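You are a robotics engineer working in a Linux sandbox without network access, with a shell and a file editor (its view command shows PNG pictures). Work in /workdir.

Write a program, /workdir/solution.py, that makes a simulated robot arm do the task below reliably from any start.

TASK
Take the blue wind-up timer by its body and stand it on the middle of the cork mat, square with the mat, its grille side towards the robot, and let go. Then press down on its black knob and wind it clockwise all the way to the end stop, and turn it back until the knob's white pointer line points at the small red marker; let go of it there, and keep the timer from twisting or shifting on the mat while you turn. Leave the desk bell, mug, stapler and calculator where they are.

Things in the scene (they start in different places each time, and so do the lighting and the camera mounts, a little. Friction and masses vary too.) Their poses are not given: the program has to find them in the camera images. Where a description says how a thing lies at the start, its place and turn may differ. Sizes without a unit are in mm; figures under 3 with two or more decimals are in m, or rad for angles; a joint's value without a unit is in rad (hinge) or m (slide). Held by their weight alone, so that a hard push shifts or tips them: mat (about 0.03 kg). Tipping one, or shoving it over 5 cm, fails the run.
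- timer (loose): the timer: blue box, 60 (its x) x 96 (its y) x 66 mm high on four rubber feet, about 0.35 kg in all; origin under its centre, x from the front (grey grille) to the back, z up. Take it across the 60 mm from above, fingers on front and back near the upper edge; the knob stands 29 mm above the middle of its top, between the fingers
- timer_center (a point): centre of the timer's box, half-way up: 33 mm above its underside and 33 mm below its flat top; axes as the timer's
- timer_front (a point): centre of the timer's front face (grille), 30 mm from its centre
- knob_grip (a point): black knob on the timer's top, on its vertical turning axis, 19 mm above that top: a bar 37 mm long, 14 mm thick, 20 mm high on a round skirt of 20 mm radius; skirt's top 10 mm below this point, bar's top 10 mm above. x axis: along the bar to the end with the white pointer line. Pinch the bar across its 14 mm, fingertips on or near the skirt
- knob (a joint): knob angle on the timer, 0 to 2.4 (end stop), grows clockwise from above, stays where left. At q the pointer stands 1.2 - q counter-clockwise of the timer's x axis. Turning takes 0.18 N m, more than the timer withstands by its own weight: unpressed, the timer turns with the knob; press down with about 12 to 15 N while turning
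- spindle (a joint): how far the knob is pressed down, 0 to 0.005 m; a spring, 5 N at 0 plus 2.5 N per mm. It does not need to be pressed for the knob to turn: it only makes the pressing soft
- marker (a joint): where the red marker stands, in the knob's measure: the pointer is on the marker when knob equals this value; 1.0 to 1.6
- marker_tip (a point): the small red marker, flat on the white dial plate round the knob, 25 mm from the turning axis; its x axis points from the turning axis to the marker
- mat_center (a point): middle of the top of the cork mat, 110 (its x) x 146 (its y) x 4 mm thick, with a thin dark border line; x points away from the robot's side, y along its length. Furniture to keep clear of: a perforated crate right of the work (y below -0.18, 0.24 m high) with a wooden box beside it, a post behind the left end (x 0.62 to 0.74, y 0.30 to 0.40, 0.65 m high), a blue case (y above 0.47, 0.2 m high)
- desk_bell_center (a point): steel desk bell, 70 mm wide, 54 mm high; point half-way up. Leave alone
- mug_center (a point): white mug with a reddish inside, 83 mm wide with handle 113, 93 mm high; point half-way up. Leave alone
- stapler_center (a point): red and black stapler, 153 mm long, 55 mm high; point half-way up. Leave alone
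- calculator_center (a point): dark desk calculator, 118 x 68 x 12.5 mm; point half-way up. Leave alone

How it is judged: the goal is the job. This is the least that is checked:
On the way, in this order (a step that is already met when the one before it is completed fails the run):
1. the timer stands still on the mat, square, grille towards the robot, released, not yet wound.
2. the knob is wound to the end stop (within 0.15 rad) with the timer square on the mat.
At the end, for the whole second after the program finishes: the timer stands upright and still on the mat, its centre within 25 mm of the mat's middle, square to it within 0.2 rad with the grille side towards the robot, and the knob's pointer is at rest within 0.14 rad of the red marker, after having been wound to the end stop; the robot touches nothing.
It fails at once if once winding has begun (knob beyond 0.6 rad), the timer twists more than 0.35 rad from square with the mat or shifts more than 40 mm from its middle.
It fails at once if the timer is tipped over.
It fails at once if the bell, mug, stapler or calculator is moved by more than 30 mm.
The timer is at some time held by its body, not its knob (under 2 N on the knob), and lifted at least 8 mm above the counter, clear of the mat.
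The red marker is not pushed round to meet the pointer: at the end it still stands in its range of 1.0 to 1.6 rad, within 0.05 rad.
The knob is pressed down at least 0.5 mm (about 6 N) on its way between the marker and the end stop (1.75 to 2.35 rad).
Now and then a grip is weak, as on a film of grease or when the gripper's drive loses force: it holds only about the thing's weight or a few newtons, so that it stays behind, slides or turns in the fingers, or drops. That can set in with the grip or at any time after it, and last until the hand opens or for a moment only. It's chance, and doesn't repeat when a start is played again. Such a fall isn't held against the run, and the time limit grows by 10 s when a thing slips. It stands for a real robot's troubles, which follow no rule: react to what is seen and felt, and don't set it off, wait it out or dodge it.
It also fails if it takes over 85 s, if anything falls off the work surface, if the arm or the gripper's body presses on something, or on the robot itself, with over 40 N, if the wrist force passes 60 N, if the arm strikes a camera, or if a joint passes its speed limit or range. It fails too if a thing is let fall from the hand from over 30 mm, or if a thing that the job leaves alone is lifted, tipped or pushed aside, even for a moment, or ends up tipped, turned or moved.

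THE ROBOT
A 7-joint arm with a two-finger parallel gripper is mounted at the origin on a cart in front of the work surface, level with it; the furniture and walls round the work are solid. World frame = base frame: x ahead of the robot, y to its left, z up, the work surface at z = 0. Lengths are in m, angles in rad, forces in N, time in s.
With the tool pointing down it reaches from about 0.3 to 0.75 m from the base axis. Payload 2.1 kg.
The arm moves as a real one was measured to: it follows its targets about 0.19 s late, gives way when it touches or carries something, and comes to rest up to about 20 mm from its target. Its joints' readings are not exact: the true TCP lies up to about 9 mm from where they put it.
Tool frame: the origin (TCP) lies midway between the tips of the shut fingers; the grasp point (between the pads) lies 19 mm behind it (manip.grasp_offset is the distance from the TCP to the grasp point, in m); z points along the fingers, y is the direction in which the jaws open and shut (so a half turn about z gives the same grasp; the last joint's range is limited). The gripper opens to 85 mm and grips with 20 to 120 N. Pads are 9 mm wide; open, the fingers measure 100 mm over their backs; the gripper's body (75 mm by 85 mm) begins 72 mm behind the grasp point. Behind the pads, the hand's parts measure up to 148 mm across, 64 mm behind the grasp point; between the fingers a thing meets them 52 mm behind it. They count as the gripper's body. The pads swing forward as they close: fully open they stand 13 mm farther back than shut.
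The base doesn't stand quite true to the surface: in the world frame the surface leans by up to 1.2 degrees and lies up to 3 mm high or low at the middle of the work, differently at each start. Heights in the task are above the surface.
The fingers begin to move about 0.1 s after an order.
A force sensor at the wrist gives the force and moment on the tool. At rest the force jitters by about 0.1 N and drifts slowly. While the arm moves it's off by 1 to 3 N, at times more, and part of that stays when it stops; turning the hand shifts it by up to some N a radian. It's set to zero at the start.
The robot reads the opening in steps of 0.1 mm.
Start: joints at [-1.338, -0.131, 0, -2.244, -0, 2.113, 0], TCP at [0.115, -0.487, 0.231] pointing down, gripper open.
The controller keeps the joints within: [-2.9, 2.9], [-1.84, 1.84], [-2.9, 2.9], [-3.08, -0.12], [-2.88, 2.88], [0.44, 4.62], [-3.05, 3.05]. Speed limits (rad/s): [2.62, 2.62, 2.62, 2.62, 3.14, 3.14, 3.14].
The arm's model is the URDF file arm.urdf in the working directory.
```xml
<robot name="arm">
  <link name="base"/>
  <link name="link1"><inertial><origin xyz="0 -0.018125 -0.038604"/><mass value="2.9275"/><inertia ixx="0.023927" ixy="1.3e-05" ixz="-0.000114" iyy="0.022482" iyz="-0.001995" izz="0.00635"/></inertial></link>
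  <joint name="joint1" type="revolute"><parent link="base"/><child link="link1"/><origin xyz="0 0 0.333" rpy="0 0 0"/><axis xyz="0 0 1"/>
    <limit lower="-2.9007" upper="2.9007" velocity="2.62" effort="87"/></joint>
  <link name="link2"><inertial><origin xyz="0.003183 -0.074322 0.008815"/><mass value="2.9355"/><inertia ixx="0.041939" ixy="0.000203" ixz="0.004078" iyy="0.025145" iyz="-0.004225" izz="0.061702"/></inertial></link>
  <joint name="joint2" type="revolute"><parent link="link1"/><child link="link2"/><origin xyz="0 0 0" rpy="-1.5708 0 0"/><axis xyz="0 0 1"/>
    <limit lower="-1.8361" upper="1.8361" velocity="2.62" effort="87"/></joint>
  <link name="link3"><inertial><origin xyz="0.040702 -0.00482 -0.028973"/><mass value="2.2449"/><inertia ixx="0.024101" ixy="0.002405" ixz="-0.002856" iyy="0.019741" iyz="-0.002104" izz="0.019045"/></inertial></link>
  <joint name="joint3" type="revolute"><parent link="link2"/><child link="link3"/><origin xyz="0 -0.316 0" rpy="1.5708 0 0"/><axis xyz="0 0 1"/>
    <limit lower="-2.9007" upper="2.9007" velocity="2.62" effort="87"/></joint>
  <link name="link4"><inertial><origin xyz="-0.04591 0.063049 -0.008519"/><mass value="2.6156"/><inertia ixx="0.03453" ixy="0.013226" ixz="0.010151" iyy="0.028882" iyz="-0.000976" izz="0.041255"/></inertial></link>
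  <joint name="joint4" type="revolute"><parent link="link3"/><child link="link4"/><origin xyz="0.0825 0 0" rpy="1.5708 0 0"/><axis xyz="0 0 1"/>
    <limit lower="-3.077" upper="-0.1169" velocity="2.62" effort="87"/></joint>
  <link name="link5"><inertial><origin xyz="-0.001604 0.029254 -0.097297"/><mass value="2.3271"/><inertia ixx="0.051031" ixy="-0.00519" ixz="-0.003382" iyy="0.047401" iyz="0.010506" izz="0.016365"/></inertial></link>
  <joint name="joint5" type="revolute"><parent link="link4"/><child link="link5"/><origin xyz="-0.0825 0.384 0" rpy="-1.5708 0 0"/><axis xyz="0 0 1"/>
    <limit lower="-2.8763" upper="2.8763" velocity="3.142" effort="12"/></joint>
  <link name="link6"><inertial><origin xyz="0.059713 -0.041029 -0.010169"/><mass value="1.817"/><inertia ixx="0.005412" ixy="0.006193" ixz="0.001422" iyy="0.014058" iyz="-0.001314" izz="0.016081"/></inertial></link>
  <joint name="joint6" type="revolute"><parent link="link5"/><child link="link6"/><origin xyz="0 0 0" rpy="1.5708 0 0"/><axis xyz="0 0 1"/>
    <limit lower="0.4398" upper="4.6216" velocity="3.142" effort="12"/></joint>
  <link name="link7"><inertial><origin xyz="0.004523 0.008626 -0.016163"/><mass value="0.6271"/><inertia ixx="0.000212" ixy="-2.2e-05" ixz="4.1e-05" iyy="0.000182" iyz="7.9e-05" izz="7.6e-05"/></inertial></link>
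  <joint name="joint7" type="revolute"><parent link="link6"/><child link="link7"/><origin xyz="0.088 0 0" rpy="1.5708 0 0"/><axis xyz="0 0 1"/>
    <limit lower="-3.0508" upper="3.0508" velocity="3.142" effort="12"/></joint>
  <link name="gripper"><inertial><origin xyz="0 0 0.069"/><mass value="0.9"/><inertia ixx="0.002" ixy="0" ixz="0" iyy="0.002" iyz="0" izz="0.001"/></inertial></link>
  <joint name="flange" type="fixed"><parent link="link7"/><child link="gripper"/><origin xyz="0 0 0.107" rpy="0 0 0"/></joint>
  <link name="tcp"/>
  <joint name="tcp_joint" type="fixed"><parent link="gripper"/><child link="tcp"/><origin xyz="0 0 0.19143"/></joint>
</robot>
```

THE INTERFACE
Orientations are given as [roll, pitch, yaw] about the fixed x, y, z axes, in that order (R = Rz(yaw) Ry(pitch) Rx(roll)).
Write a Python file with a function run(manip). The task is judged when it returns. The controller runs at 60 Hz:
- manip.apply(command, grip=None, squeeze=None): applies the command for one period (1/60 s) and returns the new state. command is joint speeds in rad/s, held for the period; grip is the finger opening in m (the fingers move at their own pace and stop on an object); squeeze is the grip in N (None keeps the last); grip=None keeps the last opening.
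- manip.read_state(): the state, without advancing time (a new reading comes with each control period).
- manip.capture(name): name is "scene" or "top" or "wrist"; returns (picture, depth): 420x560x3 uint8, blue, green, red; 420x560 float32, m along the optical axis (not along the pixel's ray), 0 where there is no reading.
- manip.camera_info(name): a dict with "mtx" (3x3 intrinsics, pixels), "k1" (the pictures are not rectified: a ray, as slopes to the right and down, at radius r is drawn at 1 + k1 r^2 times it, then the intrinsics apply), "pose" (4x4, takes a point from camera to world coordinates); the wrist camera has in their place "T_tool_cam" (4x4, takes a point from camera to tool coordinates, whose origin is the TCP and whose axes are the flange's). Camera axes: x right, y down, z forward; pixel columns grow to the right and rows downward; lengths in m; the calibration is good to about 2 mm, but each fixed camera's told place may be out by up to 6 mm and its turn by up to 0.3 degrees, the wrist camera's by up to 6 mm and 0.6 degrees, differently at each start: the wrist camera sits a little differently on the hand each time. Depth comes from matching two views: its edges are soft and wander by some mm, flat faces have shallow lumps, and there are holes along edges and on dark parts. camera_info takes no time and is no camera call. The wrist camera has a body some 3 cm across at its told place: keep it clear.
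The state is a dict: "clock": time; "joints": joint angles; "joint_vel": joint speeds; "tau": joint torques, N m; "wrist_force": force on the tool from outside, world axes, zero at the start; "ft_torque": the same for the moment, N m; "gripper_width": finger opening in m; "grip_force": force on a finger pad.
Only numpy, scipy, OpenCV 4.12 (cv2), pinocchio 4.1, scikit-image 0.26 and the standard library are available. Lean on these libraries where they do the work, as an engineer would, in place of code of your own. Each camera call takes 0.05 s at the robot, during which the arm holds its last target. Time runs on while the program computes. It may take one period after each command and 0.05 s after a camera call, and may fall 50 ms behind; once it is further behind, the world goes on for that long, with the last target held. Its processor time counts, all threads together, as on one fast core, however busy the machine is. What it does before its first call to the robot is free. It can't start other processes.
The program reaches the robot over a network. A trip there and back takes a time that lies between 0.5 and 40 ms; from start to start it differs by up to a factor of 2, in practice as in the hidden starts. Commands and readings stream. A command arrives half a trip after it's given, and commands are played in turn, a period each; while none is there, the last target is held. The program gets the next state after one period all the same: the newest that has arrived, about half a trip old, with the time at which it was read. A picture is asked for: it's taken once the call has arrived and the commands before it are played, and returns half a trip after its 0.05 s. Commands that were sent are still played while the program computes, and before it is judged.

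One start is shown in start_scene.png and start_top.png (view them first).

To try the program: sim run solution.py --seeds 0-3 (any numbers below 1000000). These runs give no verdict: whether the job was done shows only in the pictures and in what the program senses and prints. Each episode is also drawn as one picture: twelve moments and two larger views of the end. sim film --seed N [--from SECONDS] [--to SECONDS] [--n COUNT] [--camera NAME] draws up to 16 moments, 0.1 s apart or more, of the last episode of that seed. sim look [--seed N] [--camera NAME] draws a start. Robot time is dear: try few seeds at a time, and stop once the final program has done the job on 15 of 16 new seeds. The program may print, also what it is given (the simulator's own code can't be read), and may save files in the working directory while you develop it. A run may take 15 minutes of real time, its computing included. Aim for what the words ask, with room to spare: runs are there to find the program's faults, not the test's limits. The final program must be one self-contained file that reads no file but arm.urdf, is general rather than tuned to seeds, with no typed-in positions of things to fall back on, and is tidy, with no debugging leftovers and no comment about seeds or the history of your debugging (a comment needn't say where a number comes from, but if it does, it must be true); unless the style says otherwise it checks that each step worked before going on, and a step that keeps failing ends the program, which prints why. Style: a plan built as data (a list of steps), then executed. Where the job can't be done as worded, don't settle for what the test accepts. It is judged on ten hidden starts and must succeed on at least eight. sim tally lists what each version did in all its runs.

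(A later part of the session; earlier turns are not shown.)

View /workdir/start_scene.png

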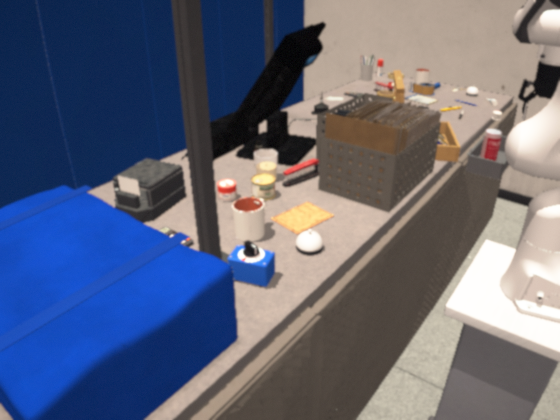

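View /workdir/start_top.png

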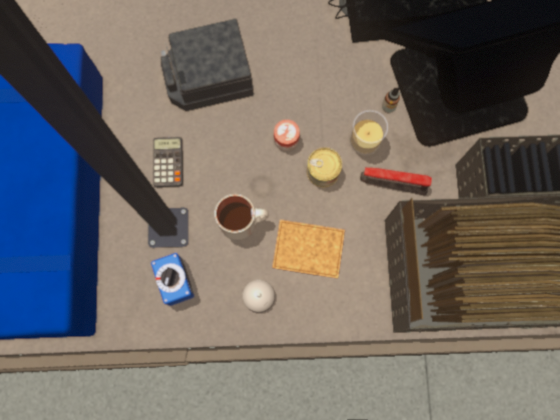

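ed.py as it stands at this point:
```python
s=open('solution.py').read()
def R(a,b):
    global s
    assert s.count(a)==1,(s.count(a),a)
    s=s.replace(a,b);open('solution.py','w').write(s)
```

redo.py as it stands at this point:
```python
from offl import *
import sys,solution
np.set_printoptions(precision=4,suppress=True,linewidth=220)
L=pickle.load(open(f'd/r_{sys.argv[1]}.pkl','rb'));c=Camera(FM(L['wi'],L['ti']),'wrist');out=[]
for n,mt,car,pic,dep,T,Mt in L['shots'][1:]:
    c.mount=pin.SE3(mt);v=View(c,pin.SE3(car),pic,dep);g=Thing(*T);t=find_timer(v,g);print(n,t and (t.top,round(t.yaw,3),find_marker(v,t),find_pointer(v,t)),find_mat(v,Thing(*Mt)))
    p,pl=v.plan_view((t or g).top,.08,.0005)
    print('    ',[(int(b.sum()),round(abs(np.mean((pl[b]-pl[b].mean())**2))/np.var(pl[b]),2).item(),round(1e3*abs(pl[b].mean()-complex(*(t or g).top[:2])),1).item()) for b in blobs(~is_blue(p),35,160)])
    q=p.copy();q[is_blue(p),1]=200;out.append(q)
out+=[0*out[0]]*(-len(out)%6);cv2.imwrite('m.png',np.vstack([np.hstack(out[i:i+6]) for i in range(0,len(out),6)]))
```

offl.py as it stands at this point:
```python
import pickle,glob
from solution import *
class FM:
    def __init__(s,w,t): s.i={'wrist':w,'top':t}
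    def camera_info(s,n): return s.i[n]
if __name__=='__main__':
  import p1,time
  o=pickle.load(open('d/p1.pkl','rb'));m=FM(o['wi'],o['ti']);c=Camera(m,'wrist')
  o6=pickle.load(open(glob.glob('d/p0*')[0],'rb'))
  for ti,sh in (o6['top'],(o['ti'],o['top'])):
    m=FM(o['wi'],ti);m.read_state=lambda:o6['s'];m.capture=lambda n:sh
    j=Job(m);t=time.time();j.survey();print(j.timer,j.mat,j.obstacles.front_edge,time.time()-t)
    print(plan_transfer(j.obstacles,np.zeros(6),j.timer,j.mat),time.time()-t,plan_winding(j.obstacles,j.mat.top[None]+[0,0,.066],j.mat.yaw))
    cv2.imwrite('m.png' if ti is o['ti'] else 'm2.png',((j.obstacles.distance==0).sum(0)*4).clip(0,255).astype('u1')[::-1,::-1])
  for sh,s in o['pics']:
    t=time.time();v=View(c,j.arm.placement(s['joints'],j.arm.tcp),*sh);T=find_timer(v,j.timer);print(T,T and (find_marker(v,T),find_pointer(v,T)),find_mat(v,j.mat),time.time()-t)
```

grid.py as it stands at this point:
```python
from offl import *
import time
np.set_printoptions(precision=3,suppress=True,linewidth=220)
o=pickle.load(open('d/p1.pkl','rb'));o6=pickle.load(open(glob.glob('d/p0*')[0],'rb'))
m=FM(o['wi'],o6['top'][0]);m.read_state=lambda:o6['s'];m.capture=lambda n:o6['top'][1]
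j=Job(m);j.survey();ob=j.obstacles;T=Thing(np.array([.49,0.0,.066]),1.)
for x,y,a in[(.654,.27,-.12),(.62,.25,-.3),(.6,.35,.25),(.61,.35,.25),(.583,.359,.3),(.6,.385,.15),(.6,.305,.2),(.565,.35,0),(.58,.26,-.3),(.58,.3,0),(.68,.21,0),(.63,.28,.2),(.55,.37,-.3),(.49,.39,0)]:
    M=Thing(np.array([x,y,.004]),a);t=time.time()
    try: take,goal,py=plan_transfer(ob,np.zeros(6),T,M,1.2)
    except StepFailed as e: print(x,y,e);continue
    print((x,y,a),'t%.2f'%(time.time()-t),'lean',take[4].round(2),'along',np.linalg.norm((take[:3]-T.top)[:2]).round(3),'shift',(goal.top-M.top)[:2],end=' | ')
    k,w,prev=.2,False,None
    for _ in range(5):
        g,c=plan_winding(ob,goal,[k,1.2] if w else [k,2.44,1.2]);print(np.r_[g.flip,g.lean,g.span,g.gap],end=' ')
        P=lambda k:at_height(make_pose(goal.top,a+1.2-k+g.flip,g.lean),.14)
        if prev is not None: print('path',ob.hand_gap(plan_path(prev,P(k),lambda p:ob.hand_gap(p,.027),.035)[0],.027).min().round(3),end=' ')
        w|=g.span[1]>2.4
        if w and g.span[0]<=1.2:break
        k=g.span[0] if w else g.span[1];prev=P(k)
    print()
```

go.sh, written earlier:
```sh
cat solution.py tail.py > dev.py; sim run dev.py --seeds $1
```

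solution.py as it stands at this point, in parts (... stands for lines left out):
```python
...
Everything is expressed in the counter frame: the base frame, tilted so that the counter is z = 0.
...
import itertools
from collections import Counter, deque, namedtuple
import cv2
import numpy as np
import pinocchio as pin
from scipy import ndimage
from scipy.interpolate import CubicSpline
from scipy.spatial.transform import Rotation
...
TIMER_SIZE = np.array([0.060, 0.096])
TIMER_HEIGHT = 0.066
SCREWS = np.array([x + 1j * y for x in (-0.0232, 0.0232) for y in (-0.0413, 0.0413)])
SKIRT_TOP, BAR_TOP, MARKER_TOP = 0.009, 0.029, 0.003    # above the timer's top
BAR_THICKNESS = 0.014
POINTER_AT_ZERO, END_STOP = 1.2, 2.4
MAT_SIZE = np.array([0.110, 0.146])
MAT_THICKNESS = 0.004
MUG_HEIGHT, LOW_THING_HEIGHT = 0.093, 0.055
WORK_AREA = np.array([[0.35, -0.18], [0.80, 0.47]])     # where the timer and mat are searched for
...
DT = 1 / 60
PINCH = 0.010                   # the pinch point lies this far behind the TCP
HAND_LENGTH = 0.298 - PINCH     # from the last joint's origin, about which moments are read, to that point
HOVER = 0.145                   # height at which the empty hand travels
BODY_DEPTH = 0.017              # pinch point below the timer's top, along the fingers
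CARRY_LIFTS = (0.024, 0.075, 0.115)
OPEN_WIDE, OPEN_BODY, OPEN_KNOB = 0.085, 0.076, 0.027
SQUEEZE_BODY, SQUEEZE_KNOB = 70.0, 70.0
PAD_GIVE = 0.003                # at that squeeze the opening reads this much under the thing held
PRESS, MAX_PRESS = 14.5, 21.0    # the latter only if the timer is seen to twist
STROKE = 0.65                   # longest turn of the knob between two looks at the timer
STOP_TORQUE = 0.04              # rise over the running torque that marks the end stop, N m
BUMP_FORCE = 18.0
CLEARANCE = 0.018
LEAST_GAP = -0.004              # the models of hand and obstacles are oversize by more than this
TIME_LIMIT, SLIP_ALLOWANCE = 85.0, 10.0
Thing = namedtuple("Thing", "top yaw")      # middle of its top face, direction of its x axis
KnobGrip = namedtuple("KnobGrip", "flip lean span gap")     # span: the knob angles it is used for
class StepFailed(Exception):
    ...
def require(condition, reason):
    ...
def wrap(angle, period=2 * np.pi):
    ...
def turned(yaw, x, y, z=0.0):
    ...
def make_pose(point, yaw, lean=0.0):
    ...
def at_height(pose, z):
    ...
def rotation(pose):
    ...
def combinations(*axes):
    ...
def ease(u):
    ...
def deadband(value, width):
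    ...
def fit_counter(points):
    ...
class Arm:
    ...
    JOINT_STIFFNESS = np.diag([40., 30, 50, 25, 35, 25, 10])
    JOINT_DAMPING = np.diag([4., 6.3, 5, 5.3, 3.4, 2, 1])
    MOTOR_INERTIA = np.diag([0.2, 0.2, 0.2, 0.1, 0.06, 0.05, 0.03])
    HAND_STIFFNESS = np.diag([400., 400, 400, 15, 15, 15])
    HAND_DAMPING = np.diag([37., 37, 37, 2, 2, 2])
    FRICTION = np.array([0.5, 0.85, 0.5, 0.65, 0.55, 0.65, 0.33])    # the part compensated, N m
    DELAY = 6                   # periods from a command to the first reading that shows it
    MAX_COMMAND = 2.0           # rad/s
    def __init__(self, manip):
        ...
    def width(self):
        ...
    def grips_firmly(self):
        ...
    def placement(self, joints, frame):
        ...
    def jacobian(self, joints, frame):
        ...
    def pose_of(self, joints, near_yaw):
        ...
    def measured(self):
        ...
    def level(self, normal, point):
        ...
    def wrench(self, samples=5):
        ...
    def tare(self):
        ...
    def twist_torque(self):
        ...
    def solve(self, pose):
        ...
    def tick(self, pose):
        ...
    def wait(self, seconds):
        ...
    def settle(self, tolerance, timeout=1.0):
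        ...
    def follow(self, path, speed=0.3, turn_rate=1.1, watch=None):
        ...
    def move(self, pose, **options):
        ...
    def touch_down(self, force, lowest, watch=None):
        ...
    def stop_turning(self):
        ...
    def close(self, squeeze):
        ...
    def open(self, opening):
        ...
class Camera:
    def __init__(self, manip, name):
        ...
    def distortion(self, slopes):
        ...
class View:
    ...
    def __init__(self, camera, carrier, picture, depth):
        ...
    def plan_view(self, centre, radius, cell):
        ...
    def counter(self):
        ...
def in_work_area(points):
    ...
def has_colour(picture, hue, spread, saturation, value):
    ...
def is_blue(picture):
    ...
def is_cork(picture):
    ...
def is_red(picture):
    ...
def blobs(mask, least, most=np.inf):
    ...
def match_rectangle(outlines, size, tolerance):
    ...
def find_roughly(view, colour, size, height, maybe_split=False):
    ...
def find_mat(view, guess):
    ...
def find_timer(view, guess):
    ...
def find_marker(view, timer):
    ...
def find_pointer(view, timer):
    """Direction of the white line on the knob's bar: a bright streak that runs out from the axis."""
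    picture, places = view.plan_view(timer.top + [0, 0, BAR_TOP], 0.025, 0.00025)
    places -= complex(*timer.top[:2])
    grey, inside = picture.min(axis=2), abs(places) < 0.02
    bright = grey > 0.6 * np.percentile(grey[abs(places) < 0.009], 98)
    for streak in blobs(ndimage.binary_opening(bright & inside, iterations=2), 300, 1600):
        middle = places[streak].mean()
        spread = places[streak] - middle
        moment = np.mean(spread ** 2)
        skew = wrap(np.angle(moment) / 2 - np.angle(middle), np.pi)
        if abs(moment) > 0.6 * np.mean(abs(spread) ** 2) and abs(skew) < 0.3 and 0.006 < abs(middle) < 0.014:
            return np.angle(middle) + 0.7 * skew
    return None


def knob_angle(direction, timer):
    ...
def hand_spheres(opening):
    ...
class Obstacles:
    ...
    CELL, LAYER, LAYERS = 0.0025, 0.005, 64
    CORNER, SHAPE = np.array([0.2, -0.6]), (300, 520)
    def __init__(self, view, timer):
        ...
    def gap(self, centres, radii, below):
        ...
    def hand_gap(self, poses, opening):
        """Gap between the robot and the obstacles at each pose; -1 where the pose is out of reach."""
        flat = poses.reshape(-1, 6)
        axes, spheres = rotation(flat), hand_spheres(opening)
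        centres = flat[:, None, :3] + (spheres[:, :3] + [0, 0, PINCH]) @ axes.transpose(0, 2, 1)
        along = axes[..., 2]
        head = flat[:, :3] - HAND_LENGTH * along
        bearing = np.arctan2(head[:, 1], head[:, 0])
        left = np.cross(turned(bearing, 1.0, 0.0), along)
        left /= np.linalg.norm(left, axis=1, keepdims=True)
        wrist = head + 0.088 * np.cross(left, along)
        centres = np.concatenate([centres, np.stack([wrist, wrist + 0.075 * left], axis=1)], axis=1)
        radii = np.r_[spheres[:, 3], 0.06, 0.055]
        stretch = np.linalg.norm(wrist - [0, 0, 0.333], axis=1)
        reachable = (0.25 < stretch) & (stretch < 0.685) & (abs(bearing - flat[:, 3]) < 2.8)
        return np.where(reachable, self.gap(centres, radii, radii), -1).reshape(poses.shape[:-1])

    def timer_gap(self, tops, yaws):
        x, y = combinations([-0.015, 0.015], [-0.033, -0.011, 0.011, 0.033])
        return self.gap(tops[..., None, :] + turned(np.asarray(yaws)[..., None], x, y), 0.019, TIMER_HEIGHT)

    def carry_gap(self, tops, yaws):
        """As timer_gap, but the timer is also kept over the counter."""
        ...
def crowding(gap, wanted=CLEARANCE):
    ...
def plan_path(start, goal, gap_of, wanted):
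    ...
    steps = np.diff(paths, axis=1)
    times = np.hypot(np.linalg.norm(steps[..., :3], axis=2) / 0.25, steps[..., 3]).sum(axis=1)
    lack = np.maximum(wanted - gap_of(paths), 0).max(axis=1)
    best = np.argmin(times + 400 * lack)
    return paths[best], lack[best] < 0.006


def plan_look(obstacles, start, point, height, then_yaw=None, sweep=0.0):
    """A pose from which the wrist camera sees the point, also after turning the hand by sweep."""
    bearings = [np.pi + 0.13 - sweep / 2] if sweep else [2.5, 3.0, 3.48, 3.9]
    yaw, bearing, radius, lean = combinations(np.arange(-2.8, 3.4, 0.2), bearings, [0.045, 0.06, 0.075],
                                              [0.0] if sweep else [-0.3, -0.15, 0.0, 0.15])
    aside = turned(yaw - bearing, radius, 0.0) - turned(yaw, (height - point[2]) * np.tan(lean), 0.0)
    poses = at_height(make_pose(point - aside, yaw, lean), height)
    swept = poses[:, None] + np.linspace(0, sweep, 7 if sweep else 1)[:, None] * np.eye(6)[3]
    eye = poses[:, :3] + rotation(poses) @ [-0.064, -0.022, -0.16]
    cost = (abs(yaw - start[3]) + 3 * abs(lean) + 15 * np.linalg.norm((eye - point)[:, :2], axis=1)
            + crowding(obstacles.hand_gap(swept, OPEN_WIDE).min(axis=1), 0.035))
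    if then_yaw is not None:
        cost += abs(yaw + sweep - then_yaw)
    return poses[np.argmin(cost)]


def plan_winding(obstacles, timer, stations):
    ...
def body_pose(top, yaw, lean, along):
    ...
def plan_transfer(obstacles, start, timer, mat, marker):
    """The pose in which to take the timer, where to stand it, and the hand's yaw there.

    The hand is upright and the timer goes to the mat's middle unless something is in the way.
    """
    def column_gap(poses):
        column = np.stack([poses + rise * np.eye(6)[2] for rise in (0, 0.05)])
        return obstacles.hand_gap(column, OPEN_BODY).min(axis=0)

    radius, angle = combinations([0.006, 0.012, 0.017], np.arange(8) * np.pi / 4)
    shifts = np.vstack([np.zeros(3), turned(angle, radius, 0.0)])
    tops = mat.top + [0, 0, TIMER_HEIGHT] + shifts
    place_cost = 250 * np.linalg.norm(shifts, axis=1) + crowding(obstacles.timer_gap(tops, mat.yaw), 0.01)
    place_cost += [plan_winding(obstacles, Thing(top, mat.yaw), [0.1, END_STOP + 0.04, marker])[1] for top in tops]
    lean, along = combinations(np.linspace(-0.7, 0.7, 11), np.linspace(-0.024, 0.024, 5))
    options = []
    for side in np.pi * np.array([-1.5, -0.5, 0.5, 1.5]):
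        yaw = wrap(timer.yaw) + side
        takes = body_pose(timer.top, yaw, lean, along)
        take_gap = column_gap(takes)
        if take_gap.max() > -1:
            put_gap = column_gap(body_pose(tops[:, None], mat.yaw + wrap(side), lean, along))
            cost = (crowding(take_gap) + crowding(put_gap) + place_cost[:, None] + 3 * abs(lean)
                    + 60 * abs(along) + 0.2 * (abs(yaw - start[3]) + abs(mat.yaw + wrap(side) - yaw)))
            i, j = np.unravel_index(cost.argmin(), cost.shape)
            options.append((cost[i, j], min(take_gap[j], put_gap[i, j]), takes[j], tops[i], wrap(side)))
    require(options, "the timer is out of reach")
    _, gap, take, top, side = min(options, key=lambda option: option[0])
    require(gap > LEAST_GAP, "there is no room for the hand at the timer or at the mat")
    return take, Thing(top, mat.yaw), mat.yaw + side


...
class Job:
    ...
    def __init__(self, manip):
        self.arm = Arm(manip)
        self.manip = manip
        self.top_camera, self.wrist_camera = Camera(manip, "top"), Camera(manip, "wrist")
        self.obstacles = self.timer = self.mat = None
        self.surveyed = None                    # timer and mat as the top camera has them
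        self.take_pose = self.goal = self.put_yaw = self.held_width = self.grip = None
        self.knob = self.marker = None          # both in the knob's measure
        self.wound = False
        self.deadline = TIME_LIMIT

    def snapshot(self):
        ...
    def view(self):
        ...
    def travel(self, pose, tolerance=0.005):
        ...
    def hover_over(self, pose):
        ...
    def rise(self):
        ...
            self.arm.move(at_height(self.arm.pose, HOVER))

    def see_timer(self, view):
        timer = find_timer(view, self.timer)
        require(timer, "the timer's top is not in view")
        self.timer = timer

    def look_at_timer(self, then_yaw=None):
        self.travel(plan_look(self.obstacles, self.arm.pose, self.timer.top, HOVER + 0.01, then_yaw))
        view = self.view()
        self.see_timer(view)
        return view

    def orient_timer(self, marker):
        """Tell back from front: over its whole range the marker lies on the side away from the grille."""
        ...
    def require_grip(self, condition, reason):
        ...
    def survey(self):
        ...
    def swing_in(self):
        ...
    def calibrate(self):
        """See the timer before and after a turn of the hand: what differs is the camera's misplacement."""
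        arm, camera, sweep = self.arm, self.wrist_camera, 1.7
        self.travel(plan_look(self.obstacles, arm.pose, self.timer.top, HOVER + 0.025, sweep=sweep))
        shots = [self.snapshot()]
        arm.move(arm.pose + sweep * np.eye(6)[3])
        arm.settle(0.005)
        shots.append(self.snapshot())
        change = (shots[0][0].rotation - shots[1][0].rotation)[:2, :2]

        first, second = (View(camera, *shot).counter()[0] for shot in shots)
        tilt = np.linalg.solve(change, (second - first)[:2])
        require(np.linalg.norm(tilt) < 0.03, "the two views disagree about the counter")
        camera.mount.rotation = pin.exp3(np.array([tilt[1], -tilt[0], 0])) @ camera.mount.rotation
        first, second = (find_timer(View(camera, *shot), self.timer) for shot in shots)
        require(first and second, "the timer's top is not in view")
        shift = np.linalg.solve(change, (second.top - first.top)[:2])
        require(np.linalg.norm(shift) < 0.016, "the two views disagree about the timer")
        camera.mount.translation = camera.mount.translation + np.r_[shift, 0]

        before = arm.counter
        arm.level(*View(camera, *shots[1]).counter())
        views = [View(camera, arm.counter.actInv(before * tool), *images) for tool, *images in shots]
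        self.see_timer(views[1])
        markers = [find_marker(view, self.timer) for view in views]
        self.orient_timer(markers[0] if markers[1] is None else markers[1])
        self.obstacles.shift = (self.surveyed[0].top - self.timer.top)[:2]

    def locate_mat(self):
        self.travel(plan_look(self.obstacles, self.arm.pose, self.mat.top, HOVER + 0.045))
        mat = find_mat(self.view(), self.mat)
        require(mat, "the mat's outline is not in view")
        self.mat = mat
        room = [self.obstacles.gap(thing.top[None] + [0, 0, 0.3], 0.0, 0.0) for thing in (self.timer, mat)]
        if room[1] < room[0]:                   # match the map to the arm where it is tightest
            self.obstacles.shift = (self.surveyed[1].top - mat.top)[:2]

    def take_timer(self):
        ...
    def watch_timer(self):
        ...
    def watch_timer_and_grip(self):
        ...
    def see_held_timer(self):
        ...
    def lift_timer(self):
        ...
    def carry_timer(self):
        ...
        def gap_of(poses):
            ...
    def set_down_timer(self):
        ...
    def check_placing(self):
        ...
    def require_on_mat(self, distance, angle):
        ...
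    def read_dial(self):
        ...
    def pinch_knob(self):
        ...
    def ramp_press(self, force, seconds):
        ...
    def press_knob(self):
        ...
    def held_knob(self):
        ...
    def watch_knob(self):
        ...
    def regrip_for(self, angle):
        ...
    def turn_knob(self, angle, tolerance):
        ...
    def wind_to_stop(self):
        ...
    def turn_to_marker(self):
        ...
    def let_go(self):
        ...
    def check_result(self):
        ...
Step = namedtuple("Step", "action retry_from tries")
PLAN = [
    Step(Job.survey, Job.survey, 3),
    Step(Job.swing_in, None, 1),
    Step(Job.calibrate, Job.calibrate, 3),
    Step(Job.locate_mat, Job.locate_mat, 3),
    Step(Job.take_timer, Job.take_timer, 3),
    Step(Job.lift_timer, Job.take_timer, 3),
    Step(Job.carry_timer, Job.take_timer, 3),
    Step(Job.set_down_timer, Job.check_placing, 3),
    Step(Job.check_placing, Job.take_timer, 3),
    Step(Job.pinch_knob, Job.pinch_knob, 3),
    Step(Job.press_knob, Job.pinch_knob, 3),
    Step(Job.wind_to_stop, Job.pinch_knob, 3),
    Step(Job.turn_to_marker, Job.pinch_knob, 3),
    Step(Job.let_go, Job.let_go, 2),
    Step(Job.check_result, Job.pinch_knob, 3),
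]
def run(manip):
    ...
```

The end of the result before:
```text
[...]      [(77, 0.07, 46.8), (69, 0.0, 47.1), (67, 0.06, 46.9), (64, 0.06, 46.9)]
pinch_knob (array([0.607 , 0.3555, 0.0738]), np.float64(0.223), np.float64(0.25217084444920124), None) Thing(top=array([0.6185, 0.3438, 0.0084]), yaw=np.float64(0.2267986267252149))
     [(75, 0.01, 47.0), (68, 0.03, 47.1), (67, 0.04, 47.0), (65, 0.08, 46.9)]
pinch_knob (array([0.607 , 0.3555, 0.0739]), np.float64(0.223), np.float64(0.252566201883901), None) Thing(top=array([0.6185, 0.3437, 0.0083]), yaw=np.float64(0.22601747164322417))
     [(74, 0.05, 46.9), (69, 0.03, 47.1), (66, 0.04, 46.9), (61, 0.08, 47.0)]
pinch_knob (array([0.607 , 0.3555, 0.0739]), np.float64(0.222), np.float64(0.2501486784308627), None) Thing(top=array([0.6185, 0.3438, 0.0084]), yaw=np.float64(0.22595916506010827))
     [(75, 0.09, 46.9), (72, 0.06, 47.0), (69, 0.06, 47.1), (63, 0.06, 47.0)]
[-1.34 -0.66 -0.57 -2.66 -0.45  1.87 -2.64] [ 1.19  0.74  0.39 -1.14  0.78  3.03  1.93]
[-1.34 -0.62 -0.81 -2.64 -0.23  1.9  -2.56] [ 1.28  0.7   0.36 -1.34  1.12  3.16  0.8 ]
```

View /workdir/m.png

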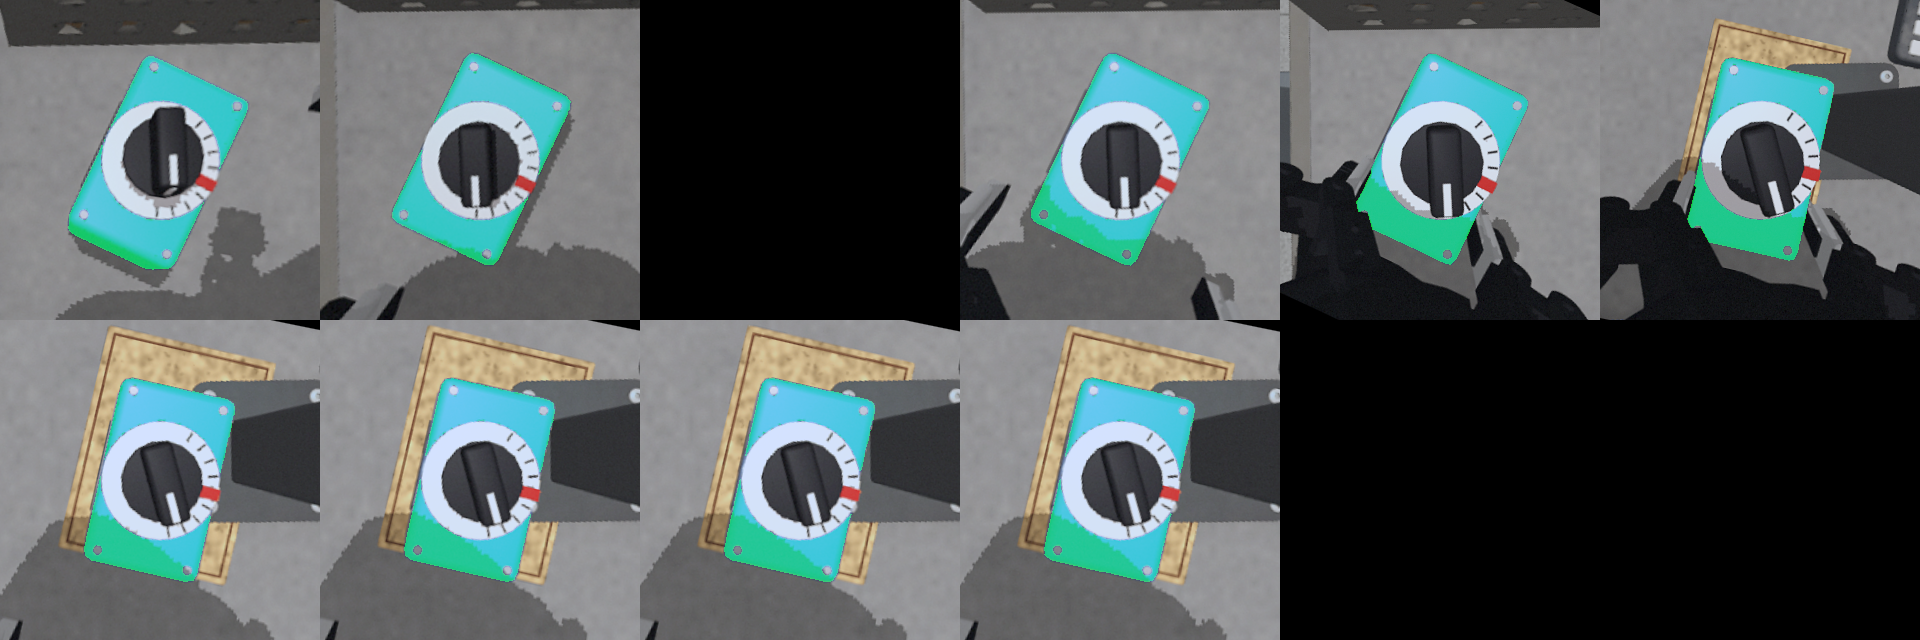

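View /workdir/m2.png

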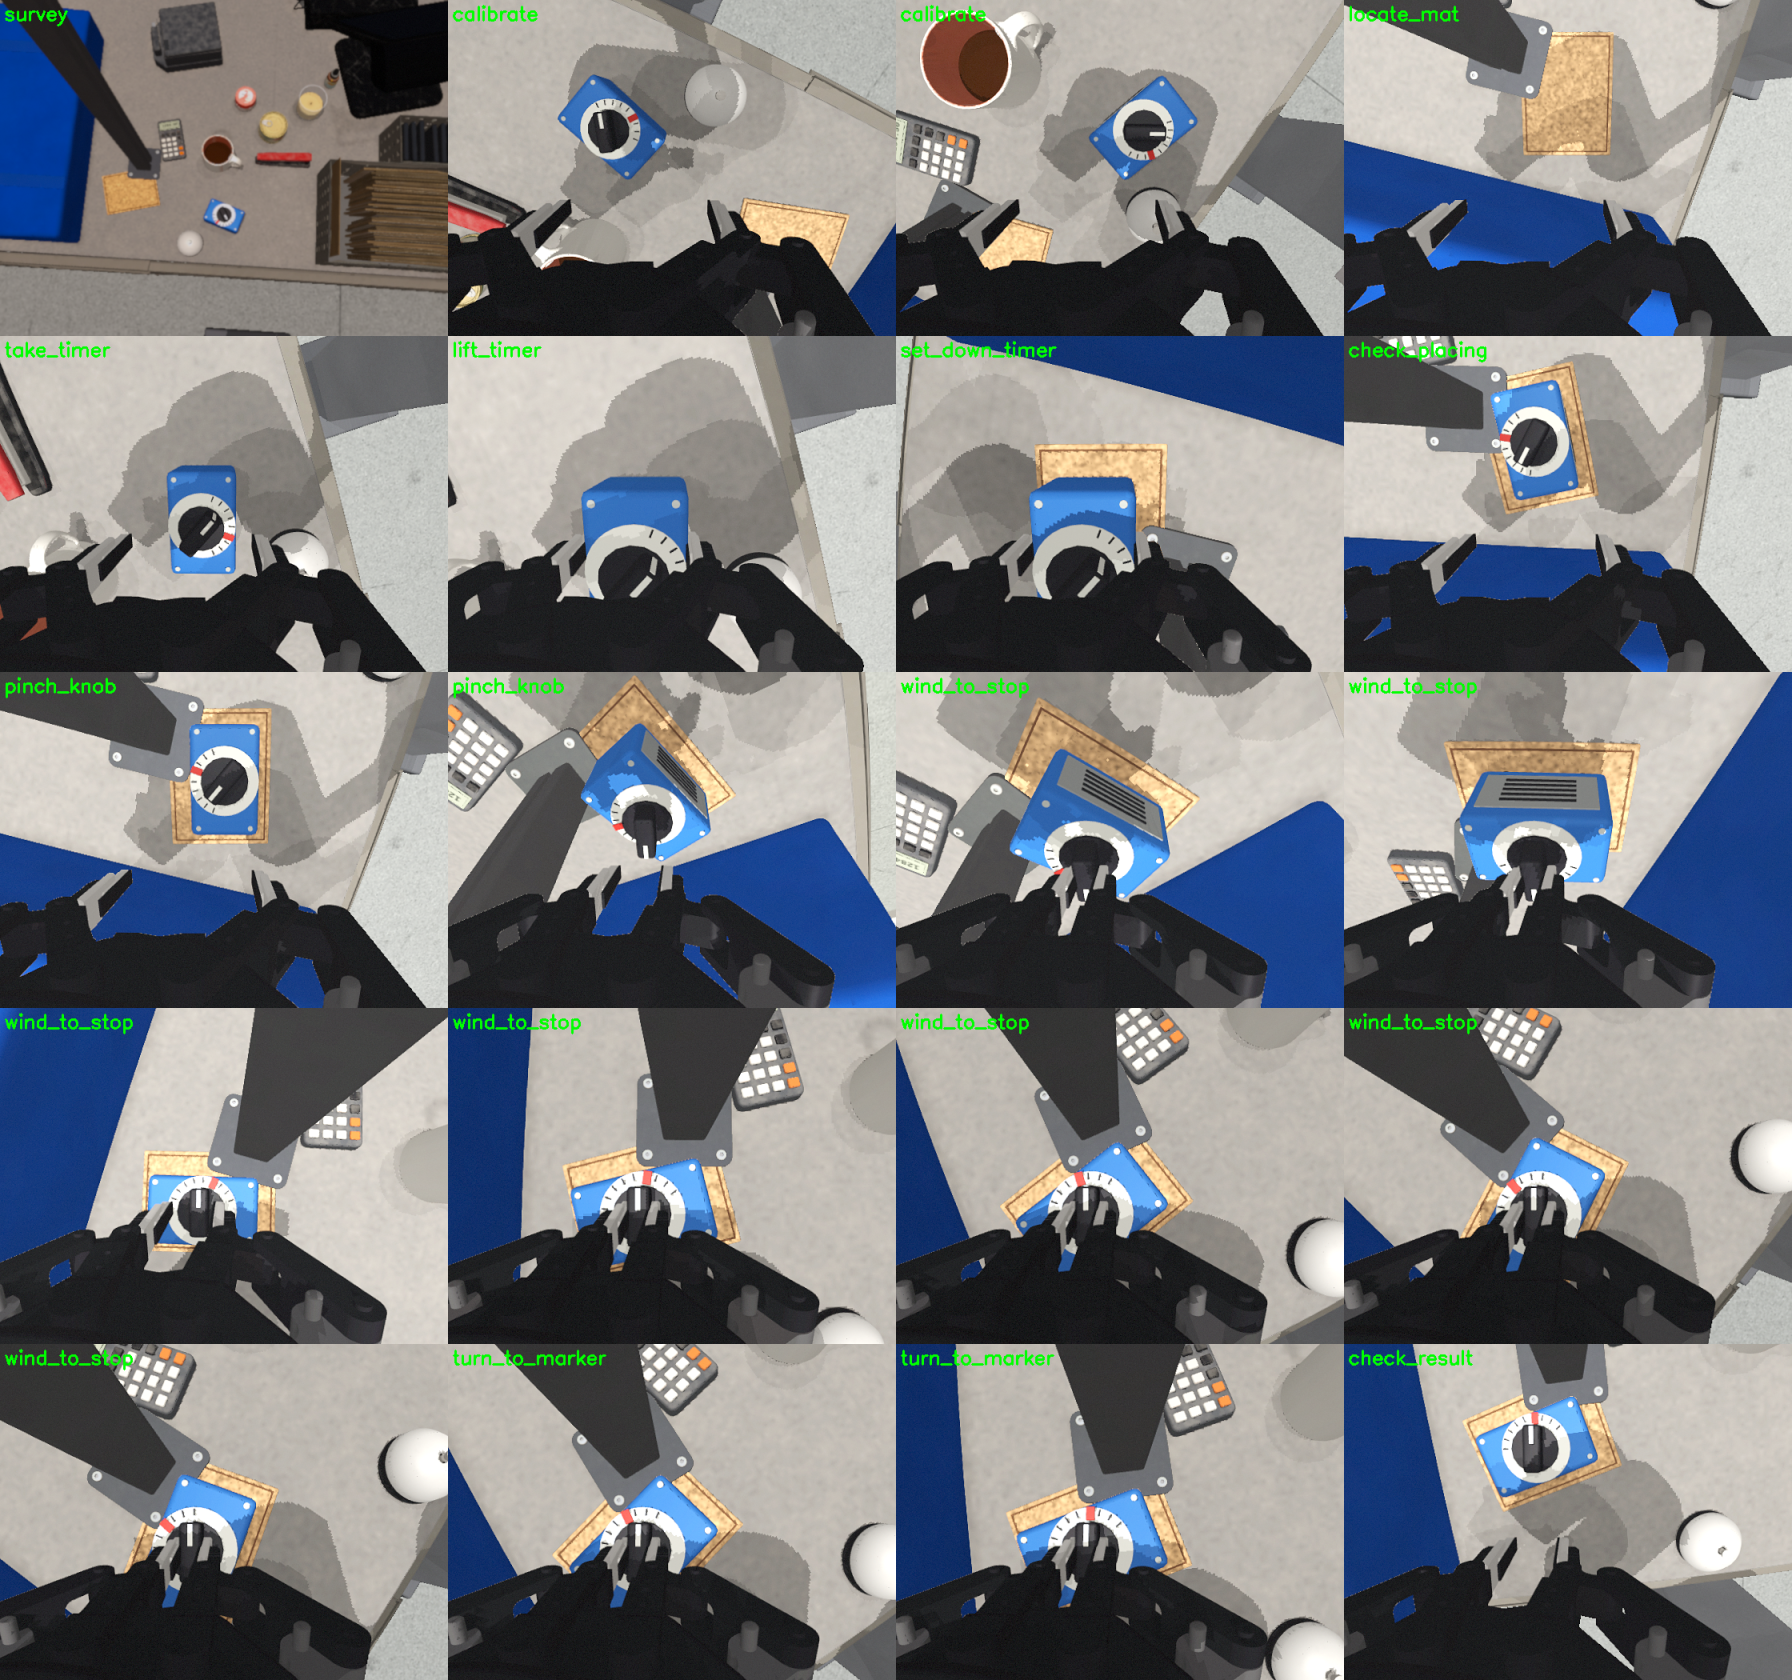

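```bash
cd /workdir; python3 - <<'E'
from ed import R
import ed
def between(a,b): return ed.s[ed.s.index(a):ed.s.index(b)]
R('abs(places) < 0.02\n','abs(places) < 0.0165\n')
R(between('        reachable = ','    def timer_gap'),'''        reach = np.minimum(2 * np.minimum(stretch - 0.24, 0.70 - stretch), 0.2 * (2.88 - abs(bearing - flat[:, 3])))
        return np.minimum(self.gap(centres, radii, radii), reach).reshape(poses.shape[:-1])

''')
R('at each pose; -1 where the pose is out of reach."""','at each pose; the limits of reach count as obstacles."""')
R(between('        take_gap = column_gap','    _, gap, take, top'),'''        take_gap = column_gap(takes)
        put_gap = column_gap(body_pose(tops[:, None], mat.yaw + wrap(side), lean, along))
        cost = (crowding(take_gap) + crowding(put_gap) + place_cost[:, None] + 3 * abs(lean)
                + 60 * abs(along) + 0.2 * (abs(yaw - start[3]) + abs(mat.yaw + wrap(side) - yaw)))
        i, j = np.unravel_index(cost.argmin(), cost.shape)
        options.append((cost[i, j], min(take_gap[j], put_gap[i, j]), takes[j], tops[i], wrap(side)))
''')
R('then_yaw=None, sweep=0.0):','then_yaw, sweep, elsewhere):')
R('''    if then_yaw is not None:
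''','''    if elsewhere:
        cost += 5 * (abs(yaw - start[3]) < 0.5)
    if then_yaw is not None:
''')
R('''    def look_at_timer(self, then_yaw=None):
        self.travel(plan_look(self.obstacles, self.arm.pose, self.timer.top, HOVER + 0.01, then_yaw))
''','''    def aim_camera(self, thing, height, then_yaw=None, sweep=0.0):
        """Go to where the wrist camera sees the thing; a repeated look is taken from another side."""
        again = self.last_look is not None and np.allclose(self.last_look, self.arm.pose)
        self.last_look = plan_look(self.obstacles, self.arm.pose, thing.top, height, then_yaw, sweep, again)
        self.travel(self.last_look)

    def look_at_timer(self, then_yaw=None):
        self.aim_camera(self.timer, HOVER + 0.01, then_yaw)
''')
R('self.travel(plan_look(self.obstacles, arm.pose, self.timer.top, HOVER + 0.025, sweep=sweep))','self.aim_camera(self.timer, HOVER + 0.025, sweep=sweep)')
R('self.travel(plan_look(self.obstacles, self.arm.pose, self.mat.top, HOVER + 0.045))','self.aim_camera(self.mat, HOVER + 0.045)')
R('self.obstacles = self.timer = self.mat = None','self.obstacles = self.timer = self.mat = self.last_look = None')
E
for k in 952398 778719 912936 438173; do python3 redo.py $k | grep -E '^(calib|check|pinch|take)' | sed 's/np.float64//g; s/Thing.*//' | cut -c1-130; done
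cat > g6.py <<'E'
from offl import *
np.set_printoptions(precision=3,suppress=True,linewidth=220)
o=pickle.load(open('d/p1.pkl','rb'));o6=pickle.load(open(glob.glob('d/p0*')[0],'rb'))
m=FM(o['wi'],o6['top'][0]);m.read_state=lambda:o6['s'];m.capture=lambda n:o6['top'][1]
j=Job(m);j.survey();ob=j.obstacles;ob.shift=np.array([-.0057,.008])
for d in([0,0],[0,-.006],[0,-.012],[0,-.017],[-.012,-.012],[-.017,0]):
    T=Thing(np.r_[np.array([.6601,.2624])+d,.072],-.134);g,c=plan_winding(ob,T,[.1,2.44,1.07]);g2,_=plan_winding(ob,T,[g.span[1],2.44,1.07]);print(d,c,np.r_[g.lean,g.span,g.gap],np.r_[g2.flip,g2.lean,g2.span,g2.gap])
print(plan_transfer(ob,np.zeros(6),Thing(np.array([.5212,.0792,.066]),-.275),Thing(np.array([.6601,.2624,.006]),-.134),1.07))
E
python3 g6.py; python3 grid.py
```

```text
calibrate (array([ 0.5078, -0.0511,  0.0661]), (0.444), (0.48938105761164974), (1.530754898431979)) None
calibrate (array([ 0.5078, -0.0511,  0.066 ]), (0.443), (0.4657119964931398), (1.5246254392433702)) None
take_timer (array([ 0.5082, -0.0507,  0.066 ]), (0.445), (0.47163462140611406), (1.523788221687749)) None
check_placing (array([0.6071, 0.3553, 0.0738]), (0.222), (0.25317335317152806), (1.3231560381085985)) 
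pinch_knob (array([0.607 , 0.3555, 0.0738]), (0.223), (0.25217084444920124), (1.313267101299705)) 
pinch_knob (array([0.607 , 0.3555, 0.0739]), (0.223), (0.252566201883901), (1.3205716724069765)) 
pinch_knob (array([0.607 , 0.3555, 0.0739]), (0.222), (0.2501486784308627), (1.309193998668004)) 
calibrate (array([0.5376, 0.1118, 0.0659]), (-0.346), (2.430693459421181), (-2.6141917565587893)) None
calibrate (array([0.5375, 0.1118, 0.066 ]), (-0.348), (2.4269638044484965), (-2.615109676096568)) None
take_timer (array([0.5374, 0.112 , 0.0655]), (2.796), (2.446041046884088), (-2.6175757498775214)) None
check_placing (array([0.5949, 0.3729, 0.0723]), (0.23), (-0.13767967495662814), (1.102809745637341)) 
pinch_knob (array([0.5948, 0.3731, 0.0722]), (0.231), (-0.13683035193002757), (1.1032912036784643)) 
pinch_knob (array([0.5949, 0.3753, 0.0716]), (0.23), (-0.18495910385148628), (1.0943993517675914)) None
check_result (array([0.5944, 0.3732, 0.072 ]), (0.235), (-0.14532634506250347), (-0.15126711825882747)) None
calibrate (array([0.5211, 0.0792, 0.0661]), (-0.275), (-0.13940458834494013), (0.7321745121700968)) None
calibrate (array([0.5212, 0.0792, 0.0662]), (-0.275), (-0.1437386731483358), (0.7359273223889885)) None
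take_timer (array([0.52  , 0.0786, 0.0652]), (-0.276), (-0.16739813816181864), (0.7361255432775585)) None
check_placing (array([0.66  , 0.2548, 0.0703]), (-0.131), (-0.014374533750875504), (0.8852754376118792)) 
pinch_knob (array([0.6588, 0.2556, 0.0696]), (-0.131), (-0.030959733016414043), (0.8776718722739182)) 
pinch_knob (array([0.6617, 0.2549, 0.0704]), (-0.134), (-0.008837251256346476), (-0.10054309781935572)) 
pinch_knob (array([0.6616, 0.2549, 0.0703]), (-0.135), (-0.008213564533048955), (-0.09982454323420756)) 
pinch_knob (array([0.6617, 0.2548, 0.0703]), (-0.136), (-0.004612256413690604), (-0.10266717291234773)) 
calibrate (array([0.5289, 0.0356, 0.0663]), (-0.285), (2.7639869038324294), (-2.4765010033216464)) 
calibrate (array([0.529 , 0.0356, 0.0664]), (-0.284), (2.770652063134944), (-2.4807220643816605)) None
take_timer (array([0.5292, 0.0354, 0.0664]), (2.859), (2.7665499741821717), (-2.482075489905268)) None
check_placing (array([0.5922, 0.3378, 0.0719]), (0.295), (0.2157652095646059), (1.2363479250610325)) 
check_result (array([0.5947, 0.3356, 0.0729]), (0.314), (0.23011002883786935), (0.23221173071669957)) 
[0, 0] 42.152325916662804 [-0.3    0.1    0.685  0.017] [ 0.     0.2    0.685  2.44  -0.012]
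[0, -0.006] 35.62732545565814 [-0.6    0.1    1.124  0.017] [ 0.     0.2    1.07   2.44  -0.008]
[0, -0.012] 29.802313877642153 [-0.6    0.1    1.124  0.02 ] [ 0.     0.2    1.07   2.44  -0.004]
[0, -0.017] 22.755247635394333 [-0.6    0.1    1.27   0.014] [0.    0.2   1.27  2.44  0.005]
[-0.012, -0.012] 21.918603106588122 [-0.6    0.1    1.562  0.007] [0.    0.3   1.481 2.44  0.01 ]
[-0.017, 0] 25.15173849351704 [-0.6    0.1    1.562  0.008] [0.    0.4   1.481 2.44  0.004]
(array([ 0.521,  0.079,  0.05 ,  1.296, -0.28 ,  0.   ]), Thing(top=array([0.648, 0.25 , 0.072]), yaw=-0.134), np.float64(1.4367963267948967))
(0.654, 0.27, -0.12) t0.12 lean -0.14 along 0.0 shift [ 0.    -0.017] | [ 0.    -0.6    0.2    1.245  0.017] [0.    0.2   1.2   2.44  0.005] path 0.006 
(0.62, 0.25, -0.3) t0.12 lean 0.0 along 0.0 shift [ 0.    -0.006] | [0.    0.1   0.2   2.44  0.007] 
(0.6, 0.35, 0.25) t0.12 lean -0.14 along 0.024 shift [-0.008 -0.008] | [ 0.    -0.5    0.2    2.44   0.008] 
(0.61, 0.35, 0.25) t0.12 lean 0.28 along 0.024 shift [-0.012 -0.012] | [ 0.    -0.5    0.2    2.44   0.009] 
(0.583, 0.359, 0.3) t0.12 lean 0.0 along 0.012 shift [-0.012 -0.012] | [ 0.    -0.4    0.2    2.44   0.013] 
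(0.6, 0.385, 0.15) t0.12 lean 0.0 along 0.012 shift [-0.012  0.   ] | [ 0.    -0.6    0.2    1.096  0.016] [3.142 0.3   1.096 2.44  0.019] path 0.019 
(0.6, 0.305, 0.2) t0.12 lean 0.0 along 0.024 shift [0. 0.] | [ 0.    -0.6    0.2    2.44   0.015] 
(0.565, 0.35, 0) t0.12 lean 0.0 along 0.0 shift [0. 0.] | [ 0.    -0.3    0.2    2.44   0.018] 
(0.58, 0.26, -0.3) t0.12 lean 0.14 along 0.0 shift [0. 0.] | [0.    0.    0.2   2.44  0.021] 
(0.58, 0.3, 0) t0.12 lean 0.14 along 0.0 shift [0. 0.] | [ 0.    -0.6    0.2    2.44   0.019] 
(0.68, 0.21, 0) t0.12 lean 0.0 along 0.0 shift [0. 0.] | [0.   0.   0.2  2.44 0.02] 
(0.63, 0.28, 0.2) t0.12 lean -0.28 along 0.0 shift [-0.008 -0.008] | [ 0.    -0.6    0.2    1.992  0.018] [0.    0.5   1.992 2.44  0.017] path 0.017 [ 0.    -0.6    1.2    1.992  0.018] path 0.017 
(0.55, 0.37, -0.3) t0.12 lean 0.0 along 0.0 shift [0. 0.] | [ 0.    -0.1    0.2    2.44   0.013] 
(0.49, 0.39, 0) t0.12 lean 0.0 along 0.0 shift [0. 0.] | [0.    0.    0.2   2.44  0.033]
```

```bash
cd /workdir; sed -i 's/place_cost = 250 \*/place_cost = 450 */' solution.py; python3 g6.py | tail -1; for s in 6 10 0-4; do sh go.sh $s; done | grep -v drawn
```

```text
(array([ 0.521,  0.079,  0.05 ,  1.296, -0.28 ,  0.   ]), Thing(top=array([0.648, 0.25 , 0.072]), yaw=-0.134), np.float64(1.4367963267948967))
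seed 6: ran (45.24 s, 0.69 s of it while the program computed)
  peaks (forces smoothed over 0.04 s; joint_speed as a share of its limit): {'wrist_N': 17.27, 'joint_speed': 0.59}
  printed:
        plan_transfer take [ 0.5212  0.0792  0.0499  1.2959 -0.28    0.    ] off [ 0.      0.     -0.0163] shift [ 0.    -0.006] mat [0.6601 0.2624 0.0059]
        plan_path not clear
        plan_winding [ 0.     -0.6     0.1889  1.1738  0.0125]
        plan_winding [ 0.      0.2     1.0846  2.44   -0.01  ]
    wind_to_stop failed at 38.1 s: there is no room for the hand to turn the knob
        plan_winding [ 0.      0.2     1.0846  2.44   -0.0075]
    pinch_knob failed at 40.8 s: there is no room for the hand to turn the knob
        plan_winding [ 0.      0.2     1.0846  2.44   -0.0075]
    pinch_knob failed at 42.7 s: there is no room for the hand to turn the knob
        plan_winding [ 0.      0.2     1.0846  2.44   -0.0075]
    pinch_knob failed at 43.7 s: there is no room for the hand to turn the knob
    Stopping: pinch_knob keeps failing
    key 912936 mingap (10, 'wind_to_stop') shift [-0.0057  0.0079] cam [-0.0011  0.0038 -0.    ] F [-2.76 -0.64 -1.43 -0.19] [ 0.93  2.61 16.53  0.27]
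1 run
seed 10: ran (63.04 s, 0.97 s of it while the program computed)
  peaks (forces smoothed over 0.04 s; joint_speed as a share of its limit): {'wrist_N': 16.49, 'joint_speed': 0.6}
  printed:
        plan_transfer take [ 0.4976 -0.0294  0.0493  2.0137  0.14    0.    ] off [-0.0103  0.0217 -0.0168] shift [-0.012  0.012] mat [0.6188 0.3433 0.0082]
        plan_winding [ 0.     -0.6     0.0963  1.2681  0.005 ]
        find_timer NONE
        plan_winding [3.1416 0.5    1.1668 2.44   0.0153]
    Done: knob at 1.176, marker at 1.167; the timer stands 16.2 mm from the mat's middle, -0.006 rad from square.
    key 952398 mingap (-32, 'turn_to_marker') shift [-0.0064  0.0109] cam [-0.0043 -0.0016  0.    ] F [-1.76 -2.31 -1.46 -0.32] [ 3.47  2.7  16.33  0.31]
1 run
seed 0: ran (44.2 s, 0.72 s of it while the program computed)
  peaks (forces smoothed over 0.04 s; joint_speed as a share of its limit): {'wrist_N': 15.19, 'joint_speed': 0.59}
  printed:
        plan_transfer take [ 0.5997 -0.0145  0.0492 -0.2025  0.      0.    ] off [ 0.     0.    -0.017] shift [0. 0.] mat [0.5218 0.3268 0.0085]
    Done: knob at 1.617, marker at 1.597; the timer stands 0.8 mm from the mat's middle, 0.005 rad from square.
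    key 877870 mingap (30, 'wind_to_stop') shift [-0.0038  0.0055] cam [-0.0041  0.0046  0.    ] F [-0.14 -0.06 13.23 -0.22] [ 2.29  2.99 15.71  0.27]
seed 1: ran (48.78 s, 0.77 s of it while the program computed)
  peaks (forces smoothed over 0.04 s; joint_speed as a share of its limit): {'wrist_N': 15.27, 'joint_speed': 0.58}
  printed:
        plan_transfer take [0.554  0.3895 0.0548 2.4539 0.     0.    ] off [ 0.     0.    -0.017] shift [0.017 0.   ] mat [0.5449 0.019  0.0016]
        plan_path not clear
    Done: knob at 1.333, marker at 1.318; the timer stands 17.7 mm from the mat's middle, -0.007 rad from square.
    key 096314 mingap (1, 'locate_mat') shift [-0.0152  0.0104] cam [-0.0033 -0.0023  0.    ] F [ 0.32 -0.09 13.59 -0.22] [ 2.09  1.49 15.76  0.21]
seed 2: ran (42.51 s, 0.8 s of it while the program computed)
  peaks (forces smoothed over 0.04 s; joint_speed as a share of its limit): {'wrist_N': 15.53, 'joint_speed': 0.59}
  printed:
        plan_transfer take [0.5639 0.0661 0.0495 2.1172 0.     0.    ] off [ 0.     0.    -0.017] shift [0. 0.] mat [0.5195 0.3055 0.0071]
    Done: knob at 1.309, marker at 1.294; the timer stands 1.9 mm from the mat's middle, -0.002 rad from square.
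    key 684807 mingap (36, 'pinch_knob') shift [-0.0019  0.0077] cam [-0.0057  0.0017  0.    ] F [-2.59 -0.13 13.37 -0.2 ] [ 0.42  2.5  15.96  0.25]
seed 3: ran (57.46 s, 0.9 s of it while the program computed)
  peaks (forces smoothed over 0.04 s; joint_speed as a share of its limit): {'wrist_N': 20.28, 'joint_speed': 0.63}
  printed:
        plan_transfer take [ 0.6147  0.2182  0.0491 -0.8465  0.      0.    ] off [ 0.     0.    -0.017] shift [0. 0.] mat [0.553  0.0552 0.0037]
    take_timer failed at 12.8 s: the grip on the timer is weak
        plan_transfer take [ 0.6145  0.2182  0.0491 -0.8465  0.      0.    ] off [ 0.     0.    -0.017] shift [0. 0.] mat [0.5531 0.0568 0.0042]
    check_result failed at 45.8 s: the pointer is -0.11 rad from the marker
    Done: knob at 1.275, marker at 1.287; the timer stands 0.7 mm from the mat's middle, 0.021 rad from square.
    key 612348 mingap (36, 'calibrate') shift [-0.0077  0.0026] cam [-0.0003  0.0024 -0.    ] F [-0.97  0.28 14.77 -0.18] [ 2.66  2.32 19.18  0.21]
seed 4: ran (48.37 s, 0.79 s of it while the program computed)
  peaks (forces smoothed over 0.04 s; joint_speed as a share of its limit): {'wrist_N': 15.66, 'joint_speed': 0.59}
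  printed:
        plan_transfer take [ 0.5973 -0.0531  0.0494  0.5205  0.14    0.    ] off [ 0.0104  0.006  -0.0168] shift [0. 0.] mat [0.5417 0.3302 0.0091]
        plan_path not clear
        plan_winding [ 0.     -0.1     0.1701  2.44    0.028 ]
    Done: knob at 1.321, marker at 1.299; the timer stands 2.0 mm from the mat's middle, -0.002 rad from square.
    key 052386 mingap (19, 'take_timer') shift [-0.0111  0.0093] cam [ 0.0006  0.0018 -0.    ] F [-2.47 -2.7  13.61 -0.18] [ 0.68  0.41 16.12  0.3 ]
5 run
```

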